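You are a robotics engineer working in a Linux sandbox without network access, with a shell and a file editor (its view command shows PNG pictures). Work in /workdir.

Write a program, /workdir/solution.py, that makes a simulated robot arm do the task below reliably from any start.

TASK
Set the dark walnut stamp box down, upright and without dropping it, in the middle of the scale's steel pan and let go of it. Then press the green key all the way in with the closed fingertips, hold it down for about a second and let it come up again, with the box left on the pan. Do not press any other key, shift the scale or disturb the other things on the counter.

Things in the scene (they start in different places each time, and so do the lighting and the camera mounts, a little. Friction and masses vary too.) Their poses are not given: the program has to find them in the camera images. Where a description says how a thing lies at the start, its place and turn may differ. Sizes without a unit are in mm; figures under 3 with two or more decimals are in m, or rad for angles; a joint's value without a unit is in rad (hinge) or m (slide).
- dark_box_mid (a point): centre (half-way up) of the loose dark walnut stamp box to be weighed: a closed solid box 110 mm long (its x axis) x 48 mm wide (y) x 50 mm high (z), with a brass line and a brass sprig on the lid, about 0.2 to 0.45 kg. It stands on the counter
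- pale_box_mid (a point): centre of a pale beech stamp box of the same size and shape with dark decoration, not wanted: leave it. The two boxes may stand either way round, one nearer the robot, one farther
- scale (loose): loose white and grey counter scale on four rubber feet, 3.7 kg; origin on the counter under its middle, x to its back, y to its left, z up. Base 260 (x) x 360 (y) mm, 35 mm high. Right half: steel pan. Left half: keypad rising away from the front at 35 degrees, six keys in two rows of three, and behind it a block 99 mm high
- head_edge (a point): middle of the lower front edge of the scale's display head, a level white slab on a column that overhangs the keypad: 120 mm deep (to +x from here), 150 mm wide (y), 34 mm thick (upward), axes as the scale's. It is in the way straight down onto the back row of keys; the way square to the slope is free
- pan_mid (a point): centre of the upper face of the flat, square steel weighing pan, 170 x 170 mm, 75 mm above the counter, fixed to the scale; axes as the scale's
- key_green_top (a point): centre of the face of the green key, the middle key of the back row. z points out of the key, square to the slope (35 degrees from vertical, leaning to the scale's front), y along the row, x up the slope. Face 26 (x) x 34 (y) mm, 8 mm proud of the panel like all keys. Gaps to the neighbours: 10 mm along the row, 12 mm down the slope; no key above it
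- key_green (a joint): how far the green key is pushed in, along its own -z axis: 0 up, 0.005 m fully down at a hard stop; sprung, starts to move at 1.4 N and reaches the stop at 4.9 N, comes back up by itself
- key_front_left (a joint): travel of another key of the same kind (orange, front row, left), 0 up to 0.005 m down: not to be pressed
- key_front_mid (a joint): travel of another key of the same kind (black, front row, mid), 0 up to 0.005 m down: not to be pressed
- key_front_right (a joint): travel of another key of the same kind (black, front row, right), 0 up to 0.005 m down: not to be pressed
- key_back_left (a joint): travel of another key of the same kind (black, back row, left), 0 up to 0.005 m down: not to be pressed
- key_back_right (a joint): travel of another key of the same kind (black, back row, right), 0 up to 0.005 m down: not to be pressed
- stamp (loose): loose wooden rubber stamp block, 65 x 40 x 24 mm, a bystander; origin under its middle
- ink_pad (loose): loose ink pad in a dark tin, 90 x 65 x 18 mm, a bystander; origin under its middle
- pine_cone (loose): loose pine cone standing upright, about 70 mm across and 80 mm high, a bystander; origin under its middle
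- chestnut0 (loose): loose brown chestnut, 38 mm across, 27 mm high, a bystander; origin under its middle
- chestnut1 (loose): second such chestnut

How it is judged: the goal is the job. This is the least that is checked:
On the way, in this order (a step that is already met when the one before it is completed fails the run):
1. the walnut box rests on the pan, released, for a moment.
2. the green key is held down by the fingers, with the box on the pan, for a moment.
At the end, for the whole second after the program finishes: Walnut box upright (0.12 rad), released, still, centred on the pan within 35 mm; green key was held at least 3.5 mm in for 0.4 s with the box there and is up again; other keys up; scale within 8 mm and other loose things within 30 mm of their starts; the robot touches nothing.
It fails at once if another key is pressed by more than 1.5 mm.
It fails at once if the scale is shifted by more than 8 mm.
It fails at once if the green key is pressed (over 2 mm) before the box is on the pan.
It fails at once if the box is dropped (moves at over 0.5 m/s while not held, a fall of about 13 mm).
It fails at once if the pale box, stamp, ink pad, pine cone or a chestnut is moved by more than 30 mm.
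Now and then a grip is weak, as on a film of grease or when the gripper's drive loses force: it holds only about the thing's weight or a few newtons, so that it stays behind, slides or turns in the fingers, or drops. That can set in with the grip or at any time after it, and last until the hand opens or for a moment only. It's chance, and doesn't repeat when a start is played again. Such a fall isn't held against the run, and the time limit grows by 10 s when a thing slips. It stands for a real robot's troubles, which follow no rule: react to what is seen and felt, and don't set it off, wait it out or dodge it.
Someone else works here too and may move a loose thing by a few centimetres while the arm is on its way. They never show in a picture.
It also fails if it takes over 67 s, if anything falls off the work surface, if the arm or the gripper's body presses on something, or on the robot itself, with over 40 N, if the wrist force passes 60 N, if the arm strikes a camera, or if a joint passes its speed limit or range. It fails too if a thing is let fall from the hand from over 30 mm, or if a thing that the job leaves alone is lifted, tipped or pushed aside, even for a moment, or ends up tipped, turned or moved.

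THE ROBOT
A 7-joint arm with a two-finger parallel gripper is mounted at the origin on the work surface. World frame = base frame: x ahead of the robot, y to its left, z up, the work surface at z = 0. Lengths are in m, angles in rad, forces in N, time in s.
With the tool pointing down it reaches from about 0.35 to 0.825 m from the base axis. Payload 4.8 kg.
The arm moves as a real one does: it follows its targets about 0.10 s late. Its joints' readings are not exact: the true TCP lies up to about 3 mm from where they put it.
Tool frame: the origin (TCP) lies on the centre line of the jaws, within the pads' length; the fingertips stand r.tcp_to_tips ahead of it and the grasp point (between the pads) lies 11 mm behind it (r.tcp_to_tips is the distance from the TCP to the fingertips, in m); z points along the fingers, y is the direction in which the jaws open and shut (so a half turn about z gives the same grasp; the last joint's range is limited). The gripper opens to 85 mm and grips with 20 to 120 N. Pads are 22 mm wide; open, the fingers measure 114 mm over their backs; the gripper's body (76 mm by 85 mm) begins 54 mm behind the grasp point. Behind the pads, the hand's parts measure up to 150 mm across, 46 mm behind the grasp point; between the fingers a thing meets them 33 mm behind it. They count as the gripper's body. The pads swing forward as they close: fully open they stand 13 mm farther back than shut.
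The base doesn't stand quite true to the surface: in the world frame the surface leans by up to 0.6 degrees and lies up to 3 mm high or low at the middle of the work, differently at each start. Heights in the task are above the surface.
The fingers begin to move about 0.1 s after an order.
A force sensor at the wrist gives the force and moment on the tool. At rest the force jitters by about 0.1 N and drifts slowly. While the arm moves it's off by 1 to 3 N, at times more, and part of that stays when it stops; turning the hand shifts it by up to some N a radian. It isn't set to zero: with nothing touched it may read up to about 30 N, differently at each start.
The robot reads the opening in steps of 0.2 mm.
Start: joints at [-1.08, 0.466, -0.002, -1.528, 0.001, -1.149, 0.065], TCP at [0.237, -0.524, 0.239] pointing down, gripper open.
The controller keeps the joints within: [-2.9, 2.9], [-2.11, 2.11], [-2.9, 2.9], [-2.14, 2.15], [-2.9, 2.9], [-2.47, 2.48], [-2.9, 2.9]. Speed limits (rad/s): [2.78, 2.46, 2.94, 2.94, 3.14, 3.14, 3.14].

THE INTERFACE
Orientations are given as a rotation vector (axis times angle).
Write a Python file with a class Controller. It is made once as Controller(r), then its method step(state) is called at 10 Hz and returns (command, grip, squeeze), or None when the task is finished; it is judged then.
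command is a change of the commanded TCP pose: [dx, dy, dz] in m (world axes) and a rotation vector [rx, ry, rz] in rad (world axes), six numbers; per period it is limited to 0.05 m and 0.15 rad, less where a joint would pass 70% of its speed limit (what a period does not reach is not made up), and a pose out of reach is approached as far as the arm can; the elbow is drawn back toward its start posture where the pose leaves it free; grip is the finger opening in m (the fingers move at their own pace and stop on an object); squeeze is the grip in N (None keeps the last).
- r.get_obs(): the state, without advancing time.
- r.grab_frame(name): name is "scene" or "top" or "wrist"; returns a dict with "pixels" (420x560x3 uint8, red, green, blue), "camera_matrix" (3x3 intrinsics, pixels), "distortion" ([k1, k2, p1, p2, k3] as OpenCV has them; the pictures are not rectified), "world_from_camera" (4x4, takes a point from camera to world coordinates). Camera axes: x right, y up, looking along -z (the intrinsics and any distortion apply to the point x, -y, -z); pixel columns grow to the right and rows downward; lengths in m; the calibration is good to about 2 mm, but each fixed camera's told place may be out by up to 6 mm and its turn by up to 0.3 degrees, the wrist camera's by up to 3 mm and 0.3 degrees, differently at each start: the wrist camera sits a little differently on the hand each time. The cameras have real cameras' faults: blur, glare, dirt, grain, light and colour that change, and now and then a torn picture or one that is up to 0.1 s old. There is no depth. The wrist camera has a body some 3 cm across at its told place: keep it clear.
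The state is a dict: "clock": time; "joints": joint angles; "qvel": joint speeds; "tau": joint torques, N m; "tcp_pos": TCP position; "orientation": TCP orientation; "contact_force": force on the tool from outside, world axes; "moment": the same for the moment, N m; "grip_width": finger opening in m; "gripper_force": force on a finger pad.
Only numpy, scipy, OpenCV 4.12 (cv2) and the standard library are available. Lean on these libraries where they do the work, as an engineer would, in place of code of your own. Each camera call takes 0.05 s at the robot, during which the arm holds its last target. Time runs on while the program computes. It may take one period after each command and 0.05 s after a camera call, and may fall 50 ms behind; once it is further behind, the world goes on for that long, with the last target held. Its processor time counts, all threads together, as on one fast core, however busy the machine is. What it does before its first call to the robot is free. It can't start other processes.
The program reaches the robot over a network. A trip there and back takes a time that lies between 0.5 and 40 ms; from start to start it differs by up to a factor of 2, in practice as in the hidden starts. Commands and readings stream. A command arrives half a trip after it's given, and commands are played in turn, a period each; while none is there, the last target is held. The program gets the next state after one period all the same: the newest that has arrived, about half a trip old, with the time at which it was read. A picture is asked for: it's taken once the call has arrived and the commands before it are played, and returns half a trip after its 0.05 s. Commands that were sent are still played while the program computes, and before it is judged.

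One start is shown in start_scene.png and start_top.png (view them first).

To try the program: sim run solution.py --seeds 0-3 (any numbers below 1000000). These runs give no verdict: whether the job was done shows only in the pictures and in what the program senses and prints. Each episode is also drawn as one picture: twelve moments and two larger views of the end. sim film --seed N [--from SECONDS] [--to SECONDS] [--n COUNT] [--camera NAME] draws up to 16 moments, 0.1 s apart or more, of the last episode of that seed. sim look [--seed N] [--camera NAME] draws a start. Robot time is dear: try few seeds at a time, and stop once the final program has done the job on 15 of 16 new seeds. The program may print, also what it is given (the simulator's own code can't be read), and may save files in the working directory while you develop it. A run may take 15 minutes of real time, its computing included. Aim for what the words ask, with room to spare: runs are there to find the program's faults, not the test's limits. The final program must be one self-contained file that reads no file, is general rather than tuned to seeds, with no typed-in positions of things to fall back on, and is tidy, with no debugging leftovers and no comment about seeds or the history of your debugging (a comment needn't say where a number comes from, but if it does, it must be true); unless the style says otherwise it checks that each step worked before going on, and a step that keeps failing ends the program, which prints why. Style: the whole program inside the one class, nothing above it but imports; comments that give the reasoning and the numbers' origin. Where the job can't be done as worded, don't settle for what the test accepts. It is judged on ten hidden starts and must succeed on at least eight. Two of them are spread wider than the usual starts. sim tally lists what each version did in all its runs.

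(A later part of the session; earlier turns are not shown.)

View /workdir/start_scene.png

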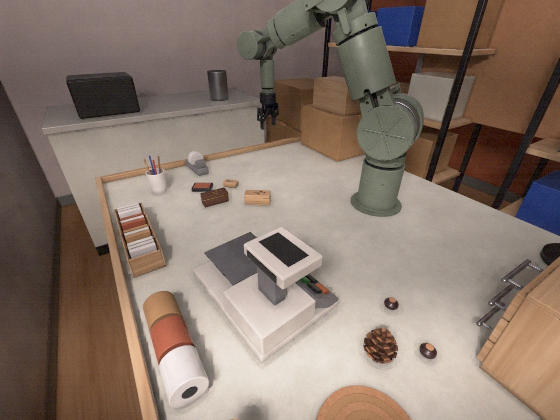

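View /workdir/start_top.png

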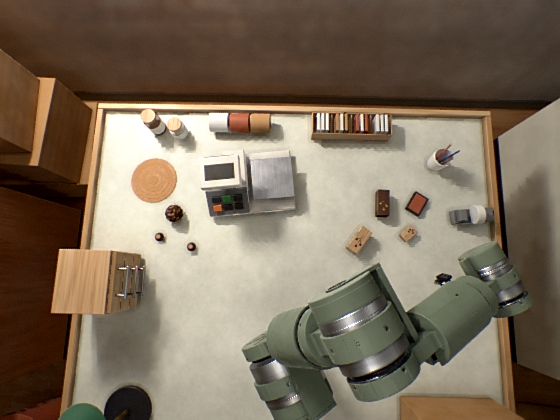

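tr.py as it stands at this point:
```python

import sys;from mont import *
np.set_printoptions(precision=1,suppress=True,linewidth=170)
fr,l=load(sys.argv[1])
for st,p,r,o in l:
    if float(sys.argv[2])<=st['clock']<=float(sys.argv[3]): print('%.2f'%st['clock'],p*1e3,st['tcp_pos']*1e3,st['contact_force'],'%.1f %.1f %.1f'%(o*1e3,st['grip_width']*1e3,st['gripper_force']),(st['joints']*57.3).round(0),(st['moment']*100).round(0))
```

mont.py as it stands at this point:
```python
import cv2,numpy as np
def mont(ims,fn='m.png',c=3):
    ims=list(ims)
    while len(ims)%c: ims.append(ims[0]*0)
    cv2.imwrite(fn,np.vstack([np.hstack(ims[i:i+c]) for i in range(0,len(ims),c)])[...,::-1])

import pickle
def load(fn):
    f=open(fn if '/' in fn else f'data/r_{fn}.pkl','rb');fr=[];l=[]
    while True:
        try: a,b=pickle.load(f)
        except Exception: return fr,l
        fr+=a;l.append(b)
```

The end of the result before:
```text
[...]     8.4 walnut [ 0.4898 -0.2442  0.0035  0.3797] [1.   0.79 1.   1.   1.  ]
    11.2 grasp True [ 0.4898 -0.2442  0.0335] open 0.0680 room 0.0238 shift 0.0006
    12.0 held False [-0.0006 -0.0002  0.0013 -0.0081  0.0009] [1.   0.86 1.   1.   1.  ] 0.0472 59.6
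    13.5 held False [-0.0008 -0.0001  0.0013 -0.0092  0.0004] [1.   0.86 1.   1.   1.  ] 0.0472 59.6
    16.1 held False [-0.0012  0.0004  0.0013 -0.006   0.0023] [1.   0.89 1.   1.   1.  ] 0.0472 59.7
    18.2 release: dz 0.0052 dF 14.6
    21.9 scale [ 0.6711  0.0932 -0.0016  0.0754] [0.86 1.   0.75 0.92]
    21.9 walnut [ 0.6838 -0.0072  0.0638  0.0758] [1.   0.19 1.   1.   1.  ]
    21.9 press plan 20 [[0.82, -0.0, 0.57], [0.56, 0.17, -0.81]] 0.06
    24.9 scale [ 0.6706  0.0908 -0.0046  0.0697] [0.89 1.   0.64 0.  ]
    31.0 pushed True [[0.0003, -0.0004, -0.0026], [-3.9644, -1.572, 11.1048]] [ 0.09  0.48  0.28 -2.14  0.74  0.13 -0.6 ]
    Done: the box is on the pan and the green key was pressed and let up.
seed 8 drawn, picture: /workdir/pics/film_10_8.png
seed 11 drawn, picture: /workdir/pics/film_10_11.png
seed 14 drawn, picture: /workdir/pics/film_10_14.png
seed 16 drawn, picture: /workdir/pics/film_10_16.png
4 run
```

```bash
cd /workdir; python3 tr.py 214659480 15.1 18.3 | cut -c1-110;python3 tr.py 214659415 21 22.8 | cut -c1-110; python3 tr.py 214659480 26.2 31| cut -c1-150; python3 - <<'E'
from mont import *
ims=[]
for fn in ('214659502','214659415','214659480','214659504'):
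    fr,l=load(fn);f=fr[-1];im=cv2.resize(f['pixels'][110:350,110:470],None,fx=3,fy=3,interpolation=cv2.INTER_CUBIC)
    for p in f['fits'][-1][0]: cv2.polylines(im,[(cv2.convexHull(((p-110+.5)*3-.5).astype(np.float32))*16).astype(np.int32)],True,(255,0,0),1,cv2.LINE_AA,4)
    ims.append(im)
mont(ims,c=2)
E
```

View /workdir/m.png

```text
15.13 [693.4 -65.8 126. ] [693.5 -66.6 127. ] [ 3.4  2.2 -5. ] 0.0 47.2 59.7 [ -5.  45.   5. -72.  -4. -63. -1
15.23 [693.4 -65.8 125.7] [693.6 -66.3 127. ] [ 3.2  2.3 -4.7] 0.0 47.2 59.7 [ -5.  45.   5. -72.  -4. -63. -1
15.40 [693.4 -65.8 124.2] [693.7 -66.  126.9] [ 3.3  2.2 -4.9] 0.0 47.2 59.7 [ -5.  45.   5. -72.  -4. -63. -1
15.50 [693.4 -65.8 121.3] [693.7 -65.9 127. ] [ 3.6  2.1 -4.8] 0.0 47.2 59.7 [ -5.  45.   5. -72.  -4. -63. -1
15.60 [693.4 -65.8 117.5] [693.7 -65.8 126.8] [ 3.4  2.2 -4.5] 0.0 47.2 59.7 [ -5.  45.   5. -72.  -4. -63. -1
15.70 [693.4 -65.8 113.7] [694.4 -65.9 125.3] [ 3.   2.3 -4.5] 0.0 47.2 59.7 [ -5.  45.   5. -72.  -4. -63. -1
15.80 [693.4 -65.8 110.7] [696.6 -65.9 122. ] [ 3.4  2.7 -4.7] 0.0 47.2 59.7 [ -5.  46.   5. -72.  -4. -62. -1
15.90 [693.4 -65.8 109.3] [696.4 -65.8 116.8] [ 3.6  2.9 -5.3] 0.0 47.2 59.7 [ -5.  46.   5. -72.  -4. -62. -1
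16.00 [693.4 -65.8 109. ] [694.2 -65.6 111.5] [ 2.8  2.5 -5.4] 0.0 47.2 59.7 [ -5.  46.   5. -73.  -4. -61. -1
16.10 [693.4 -65.8 109. ] [693.2 -65.5 108.9] [ 3.3  2.3 -5.4] 0.0 47.2 59.7 [ -5.  46.   5. -73.  -4. -61. -1
16.20 [693.4 -65.8 109. ] [693.3 -65.6 108.7] [ 3.7  2.4 -4.9] 0.0 47.2 59.7 [ -5.  46.   5. -73.  -4. -61. -1
16.30 [693.4 -65.8 109. ] [693.5 -65.6 108.7] [ 3.5  2.3 -4.9] 0.0 47.2 59.7 [ -5.  46.   5. -73.  -4. -61. -1
16.40 [693.4 -65.8 108.4] [693.5 -65.7 108.7] [ 3.5  2.2 -4.8] 0.0 47.2 59.7 [ -5.  46.   5. -73.  -4. -61. -1
16.50 [693.4 -65.8 107.8] [693.7 -65.2 108.6] [ 3.8  2.2 -4.6] 0.0 47.2 59.7 [ -5.  46.   5. -73.  -4. -61. -1
16.60 [693.4 -65.8 107.2] [693.3 -64.9 108.1] [ 3.4  2.5 -5. ] 0.0 47.2 59.7 [ -5.  46.   5. -73.  -4. -61. -1
16.70 [693.4 -65.8 106.6] [693.1 -65.  107.7] [ 3.6  2.4 -4.9] 0.0 47.2 59.7 [ -5.  46.   5. -73.  -4. -61. -1
16.80 [693.4 -65.8 106. ] [693.4 -65.6 107.6] [ 3.3  2.4 -4.7] 0.0 47.2 59.7 [ -5.  46.   5. -73.  -5. -61. -1
16.90 [693.4 -65.8 105.4] [693.6 -66.2 107.6] [ 3.5  2.  -4.5] 0.0 47.2 59.7 [ -5.  46.   5. -73.  -5. -61. -1
17.00 [693.4 -65.8 104.8] [693.7 -66.5 107.4] [ 3.5  2.2 -4.7] 0.0 47.2 59.7 [ -5.  46.   5. -73.  -5. -61. -1
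17.10 [693.4 -65.8 104.2] [693.9 -66.4 107.2] [ 3.5  2.4 -4.7] 0.0 47.2 59.7 [ -5.  46.   5. -73.  -5. -61. -1
17.20 [693.4 -65.8 103.6] [694.1 -66.1 107.1] [ 3.5  2.4 -4.7] 0.0 47.2 59.7 [ -5.  46.   6. -73.  -5. -61. -1
17.30 [693.4 -65.8 103. ] [694.3 -66.1 106.9] [ 3.5  2.5 -4.8] 0.0 47.2 59.7 [ -5.  46.   6. -73.  -5. -60. -1
17.40 [693.4 -65.8 102.4] [694.2 -66.1 106. ] [ 3.6  2.6 -4.7] 0.0 47.2 59.7 [ -5.  46.   6. -73.  -5. -60. -1
17.50 [693.4 -65.8 101.8] [693.8 -66.1 104.5] [ 3.4  2.4 -4.8] 0.0 47.2 59.7 [ -5.  47.   6. -73.  -5. -60. -1
17.60 [693.4 -65.8 101.8] [693.8 -66.1 104.1] [-5.6  9.2 45.1] 0.0 47.2 65.8 [ -5.  47.   6. -73.  -5. -60. -1
17.70 [693.4 -65.8 101.8] [693.8 -66.2 104.1] [-5.7  9.5 45.5] 60.0 47.2 65.8 [ -5.  47.   6. -73.  -5. -60. -
17.80 [693.4 -65.8 101.8] [693.8 -66.1 104.1] [-5.6  9.4 45.6] 60.0 47.2 65.8 [ -5.  47.   6. -73.  -5. -60. -
17.90 [693.4 -65.8 101.8] [694.1 -66.3 103.3] [ 2.8  2.3 -1.6] 60.0 58.8 0.0 [ -5.  47.   6. -73.  -5. -60. -1
18.00 [693.4 -65.8 101.8] [693.7 -66.5 102.7] [ 3.4  2.3 -1.2] 60.0 60.0 0.0 [ -5.  47.   6. -73.  -5. -60. -1
18.10 [693.4 -65.8 103. ] [693.6 -66.4 102.4] [ 3.7  2.2 -1.3] 60.0 60.0 0.0 [ -6.  47.   6. -73.  -5. -60. -1
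18.20 [693.4 -65.8 109. ] [693.7 -65.9 102.3] [ 3.5  2.3 -1.2] 60.0 60.0 0.0 [ -6.  47.   6. -73.  -5. -60. -1
18.30 [693.4 -65.8 120.2] [693.7 -66.2 102.4] [ 3.3  2.  -1.2] 60.0 60.0 0.0 [ -6.  47.   6. -73.  -5. -60. -1
21.07 [574.9  97.4 102.7] [574.8  94.1 102.7] [-2.1  2.9 -6.3] 0.0 47.2 60.2 [ 12.  36.   2. -94.  -1. -50.  1
21.18 [574.9  97.4 102.1] [574.6  94.1 102.8] [-1.8  3.  -6.2] 0.0 47.2 60.2 [ 12.  36.   2. -94.  -1. -50.  1
21.27 [574.9  97.4 101.5] [574.5  94.  102.9] [-1.7  3.1 -6.1] 0.0 47.2 60.2 [ 12.  36.   2. -94.  -1. -50.  1
21.38 [574.9  97.4 100.9] [574.6  94.1 102.9] [-1.8  2.9 -6.4] 0.0 47.2 60.2 [ 12.  36.   1. -94.  -1. -50.  1
21.48 [574.9  97.4 100.3] [574.9  94.1 102.9] [-1.7  2.9 -6.4] 0.0 47.2 60.2 [ 12.  36.   1. -94.  -1. -49.  1
21.57 [574.9  97.4  99.7] [574.8  94.1 102.2] [-1.7  2.8 -6.3] 0.0 47.2 60.2 [ 12.  36.   1. -94.  -1. -49.  1
21.68 [574.9  97.4  99.1] [574.5  94.  101. ] [-2.1  3.  -6.4] 0.0 47.2 60.2 [ 12.  36.   1. -94.  -1. -49.  1
21.77 [574.9  97.4  98.5] [574.2  94.   99.8] [-2.2  3.  -6.6] 0.0 47.2 60.2 [ 12.  36.   1. -94.  -1. -49.  1
21.88 [574.9  97.4  97.9] [574.   93.9  99. ] [-1.9  3.2 -6.4] 0.0 47.2 60.2 [ 12.  36.   1. -94.  -1. -49.  1
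21.98 [574.9  97.4  97.3] [574.1  93.9  98.5] [-2.1  3.1 -6.2] 0.0 47.2 60.2 [ 12.  36.   1. -94.  -1. -49.  1
22.07 [574.9  97.4  96.7] [574.1  93.9  98. ] [-1.9  3.  -6.2] 0.0 47.2 60.2 [ 12.  37.   1. -94.  -1. -49.  1
22.18 [574.9  97.4  96.7] [574.2  93.9  97.7] [-3.8  4.9 15.9] 0.0 47.2 62.7 [ 12.  37.   1. -94.  -1. -49.  1
22.27 [574.9  97.4  96.7] [574.2  93.9  97.7] [-4.3  5.1 21.4] 60.0 47.2 63.8 [ 12.  37.   1. -94.  -1. -49.  
22.38 [574.9  97.4  96.7] [574.2  93.9  97.7] [-3.3  4.6 15. ] 60.0 47.2 63.1 [ 13.  37.   1. -94.  -1. -49.  
22.48 [574.9  97.4  96.7] [574.   93.9  97.3] [-1.9  3.  -2.6] 60.0 57.8 0.0 [ 13.  37.   1. -94.  -1. -49.  1
22.57 [574.9  97.4  96.7] [573.7  93.8  96.7] [-1.7  2.8 -2.5] 60.0 60.0 0.0 [ 13.  37.   1. -94.  -1. -49.  1
22.68 [574.9  97.4  97.8] [573.3  93.7  96.2] [-1.8  2.9 -2.6] 60.0 60.0 0.0 [ 13.  37.   1. -94.  -1. -49.  1
22.77 [574.9  97.4 103.9] [573.1  93.7  96. ] [-1.7  2.9 -2.5] 60.0 60.0 0.0 [ 13.  37.   1. -94.  -1. -49.  1
26.27 [578.4 106.4  95.1] [578.5 103.4  95.5] [ 4.1  2.7 -0.8] 0.0 0.0 0.0 [  -6.   28.    5. -119.   86.  -15.  -98.] [-22.  37. -10.]
26.37 [578.4 106.4  95.1] [578.6 105.   96. ] [ 3.9  2.3 -1. ] 0.0 0.0 0.0 [  -6.   28.    4. -119.   86.  -15.  -98.] [-21.  38.  -9.]
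26.47 [578.4 106.4  95.1] [578.7 105.8  96.5] [ 3.8  2.4 -1.1] 0.0 0.0 0.0 [  -5.   28.    4. -119.   86.  -15.  -98.] [-21.  38.  -9.]
26.57 [578.7 106.4  94.6] [578.7 106.   96.4] [ 3.8  2.4 -1.1] 0.0 0.0 0.0 [  -5.   28.    3. -119.   86.  -16.  -98.] [-23.  37.  -9.]
26.67 [579.1 106.5  94.1] [578.7 106.   96.1] [ 3.9  2.5 -1.2] 0.0 0.0 0.0 [  -5.   28.    3. -119.   86.  -16.  -98.] [-22.  37. -10.]
26.77 [579.4 106.6  93.6] [578.9 106.   95.6] [ 3.7  2.2 -1.1] 0.0 0.0 0.0 [  -4.   28.    2. -118.   86.  -16.  -98.] [-22.  37.  -9.]
26.87 [579.7 106.6  93.1] [579.2 106.1  94.8] [ 3.6  2.2 -1.2] 0.0 0.0 0.0 [  -4.   28.    2. -118.   87.  -16.  -98.] [-22.  37.  -9.]
26.97 [580.1 106.7  92.6] [579.5 106.1  94.1] [ 3.5  2.2 -1.1] 0.0 0.0 0.0 [  -4.   29.    2. -118.   87.  -17.  -98.] [-22.  38.  -9.]
27.07 [580.4 106.8  92.2] [579.8 106.1  93.6] [ 3.9  2.5 -1.2] 0.0 0.0 0.0 [  -3.   29.    1. -118.   87.  -17.  -98.] [-22.  37.  -9.]
27.17 [580.7 106.8  91.7] [580.1 106.3  93.2] [ 2.3  1.9 -0.3] 0.0 -0.0 0.7 [  -3.   29.    1. -118.   87.  -17.  -98.] [-24.  51.  -6.]
27.27 [581.  106.9  91.3] [580.5 106.3  92.8] [ 2.   1.9 -0.1] 0.0 -0.0 0.9 [  -3.   29.    0. -118.   87.  -17.  -99.] [-26.  58.  -5.]
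27.37 [581.3 106.9  90.9] [580.8 106.3  92.4] [ 1.8  1.9 -0.2] 0.0 -0.0 1.1 [  -2.   29.    0. -118.   88.  -17.  -99.] [-26.  64.  -5.]
27.47 [581.5 107.   90.5] [581.1 106.4  91.9] [1.4 1.7 0.1] 0.0 -0.0 1.3 [  -2.   29.   -0. -117.   88.  -17.  -99.] [-28.  66.  -5.]
27.57 [581.7 107.   90.3] [581.3 106.5  91.4] [1.1 1.7 0.5] 0.0 -0.0 1.5 [  -2.   30.   -1. -117.   88.  -18.  -99.] [-28.  67.  -4.]
27.67 [581.8 107.   90.1] [581.6 106.5  91.1] [0.9 1.6 0.9] 0.0 -0.0 1.6 [  -2.   30.   -1. -117.   88.  -18.  -99.] [-28.  66.  -5.]
27.77 [581.9 107.   89.9] [581.8 106.5  90.9] [0.5 1.6 0.9] 0.0 -0.0 1.7 [  -1.   30.   -1. -117.   88.  -18.  -99.] [-28.  68.  -4.]
27.87 [582.1 107.1  89.8] [582.  106.6  90.7] [0.2 1.5 0.7] 0.0 -0.0 1.8 [  -1.   30.   -2. -117.   88.  -18.  -99.] [-30.  73.  -3.]
27.97 [582.2 107.1  89.6] [582.  106.6  90.6] [-0.1  1.3  0.8] 0.0 -0.0 1.8 [  -1.   30.   -2. -117.   88.  -18.  -99.] [-32.  78.  -3.]
28.07 [582.3 107.1  89.5] [582.1 106.6  90.5] [-0.2  1.2  0.7] 0.0 -0.0 1.9 [  -1.   30.   -2. -117.   89.  -18.  -99.] [-34.  82.  -2.]
28.17 [582.3 107.1  89.3] [582.2 106.6  90.3] [-0.4  1.2  0.7] 0.0 -0.0 2.0 [  -0.   30.   -2. -117.   89.  -18.  -99.] [-34.  83.  -3.]
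28.27 [582.4 107.1  89.2] [582.4 106.7  90.1] [-0.5  1.2  1. ] 0.0 -0.0 2.0 [  -0.   30.   -3. -117.   89.  -19.  -99.] [-34.  82.  -3.]
28.37 [582.5 107.1  89.1] [582.5 106.7  90. ] [-0.6  1.   1.1] 0.0 -0.0 2.1 [   0.   30.   -3. -117.   89.  -19.  -99.] [-35.  82.  -4.]
28.47 [582.6 107.2  89. ] [582.6 106.7  89.9] [-0.6  1.1  1.2] 0.0 -0.0 2.1 [   0.   30.   -3. -117.   89.  -19.  -99.] [-34.  82.  -3.]
28.57 [582.7 107.2  88.9] [582.6 106.7  89.8] [-0.7  1.   1.2] 0.0 -0.0 2.2 [   0.   31.   -3. -116.   89.  -19.  -99.] [-35.  83.  -4.]
28.67 [582.7 107.2  88.8] [582.7 106.7  89.7] [-0.7  1.   1.2] 0.0 -0.0 2.2 [   1.   31.   -4. -116.   89.  -19.  -99.] [-36.  85.  -3.]
28.77 [582.8 107.2  88.7] [582.8 106.7  89.6] [-0.8  1.   1.3] 0.0 -0.0 2.3 [   1.   31.   -4. -116.   89.  -19.  -99.] [-36.  85.  -4.]
28.87 [582.8 107.2  88.6] [582.9 106.8  89.5] [-0.8  0.9  1.4] 0.0 -0.0 2.3 [   1.   31.   -4. -116.   89.  -19.  -99.] [-37.  84.  -5.]
28.97 [582.9 107.2  88.5] [583.  106.8  89.4] [-0.9  0.8  1.5] 0.0 -0.0 2.4 [   1.   31.   -4. -116.   89.  -19.  -99.] [-37.  84.  -3.]
29.07 [583.  107.2  88.5] [583.  106.8  89.3] [-1.1  0.8  1.8] 0.0 -0.0 2.6 [   1.   31.   -4. -116.   89.  -19.  -99.] [-36.  85.  -4.]
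29.17 [583.  107.2  88.4] [583.1 106.8  89.2] [-2.1  0.3  3.3] 0.0 -0.0 3.5 [   1.   31.   -5. -116.   89.  -19.  -99.] [-33.  84.  -3.]
29.27 [583.  107.2  88.4] [583.1 106.8  89.2] [-3.   0.2  4.5] 0.0 -0.0 4.2 [   1.   31.   -5. -116.   89.  -20.  -99.] [-30.  86.  -0.]
29.37 [583.  107.2  88.4] [583.1 106.8  89.1] [-3.5  0.1  5.2] 0.0 -0.0 4.7 [   2.   31.   -5. -116.   89.  -20.  -99.] [-29.  87.   2.]
29.47 [583.  107.2  88.3] [583.1 106.8  89.1] [-3.9 -0.2  5.8] 0.0 -0.0 5.0 [   2.   31.   -5. -116.   89.  -20.  -99.] [-29.  88.   2.]
29.57 [583.  107.2  88.3] [583.1 106.8  89.1] [-4.  -0.1  6.1] 0.0 -0.0 5.2 [   2.   31.   -5. -116.   89.  -20.  -99.] [-28.  89.   3.]
29.67 [583.  107.2  88.3] [583.2 106.8  89.1] [-4.1 -0.1  6.1] 0.0 -0.0 5.3 [   2.   31.   -5. -116.   90.  -20.  -99.] [-27.  89.   4.]
29.77 [583.  107.2  88.3] [583.2 106.8  89.1] [-4.2 -0.1  6.2] 0.0 -0.0 5.3 [   2.   31.   -6. -116.   90.  -20.  -99.] [-28.  90.   3.]
29.87 [583.  107.2  88.3] [583.2 106.8  89.1] [-4.3 -0.2  6.2] 0.0 -0.0 5.3 [   2.   31.   -6. -116.   90.  -20.  -99.] [-27.  90.   3.]
29.97 [583.  107.2  88.3] [583.1 106.8  89.1] [-4.3 -0.2  6.3] 0.0 -0.0 5.4 [   2.   31.   -6. -116.   90.  -20.  -99.] [-27.  90.   4.]
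30.07 [583.  107.2  88.3] [583.2 106.8  89.1] [-4.2 -0.1  6.3] 0.0 -0.0 5.4 [   2.   31.   -6. -116.   90.  -20.  -99.] [-27.  90.   4.]
30.17 [582.9 107.2  88.5] [583.2 106.8  89.1] [-4.3 -0.1  6.4] 0.0 -0.0 5.4 [   2.   31.   -6. -116.   90.  -20.  -99.] [-27.  90.   4.]
30.27 [582.2 107.1  89.5] [583.2 106.8  89.1] [-4.1 -0.1  6.2] 0.0 -0.0 5.3 [   3.   31.   -6. -116.   90.  -20.  -99.] [-27.  86.   3.]
30.37 [580.6 106.8  91.9] [583.  106.8  89.2] [-2.   0.4  4. ] 0.0 -0.0 3.8 [   3.   31.   -6. -116.   90.  -20.  -99.] [-29.  73.  -3.]
30.47 [578.  106.3  95.6] [582.8 106.8  89.3] [2.2 0.4 3.7] 0.0 0.0 2.4 [   3.   31.   -6. -116.   90.  -20.  -99.] [-31.  16. -22.]
30.57 [574.6 105.7 100.6] [582.3 106.7  90. ] [4.7 1.7 4.1] 0.0 -0.0 2.0 [   3.   31.   -7. -116.   89.  -20.  -98.] [ -6. -31. -20.]
30.67 [570.7 104.9 106.3] [581.6 106.1  94. ] [ 1.8  2.1 -1.2] 0.0 -0.0 0.8 [   3.   31.   -7. -116.   88.  -20.  -97.] [-21.  71.   3.]
30.77 [566.5 104.1 112.3] [579.  105.5 100.6] [ 4.6  2.2 -1.8] 0.0 0.0 0.0 [   4.   30.   -7. -116.   87.  -20.  -96.] [-22.  35. -11.]
30.87 [562.6 103.4 118.1] [573.5 104.7 107.9] [ 3.1  2.3 -1.2] 0.0 0.0 0.0 [   4.   28.   -8. -117.   85.  -21.  -94.] [-22.  38. -10.]
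30.97 [559.2 102.7 123. ] [568.5 103.9 115.2] [ 3.4  2.8 -0.5] 0.0 0.0 0.0 [   5.   27.   -8. -117.   84.  -21.  -93.] [-22.  37. -10.]
```

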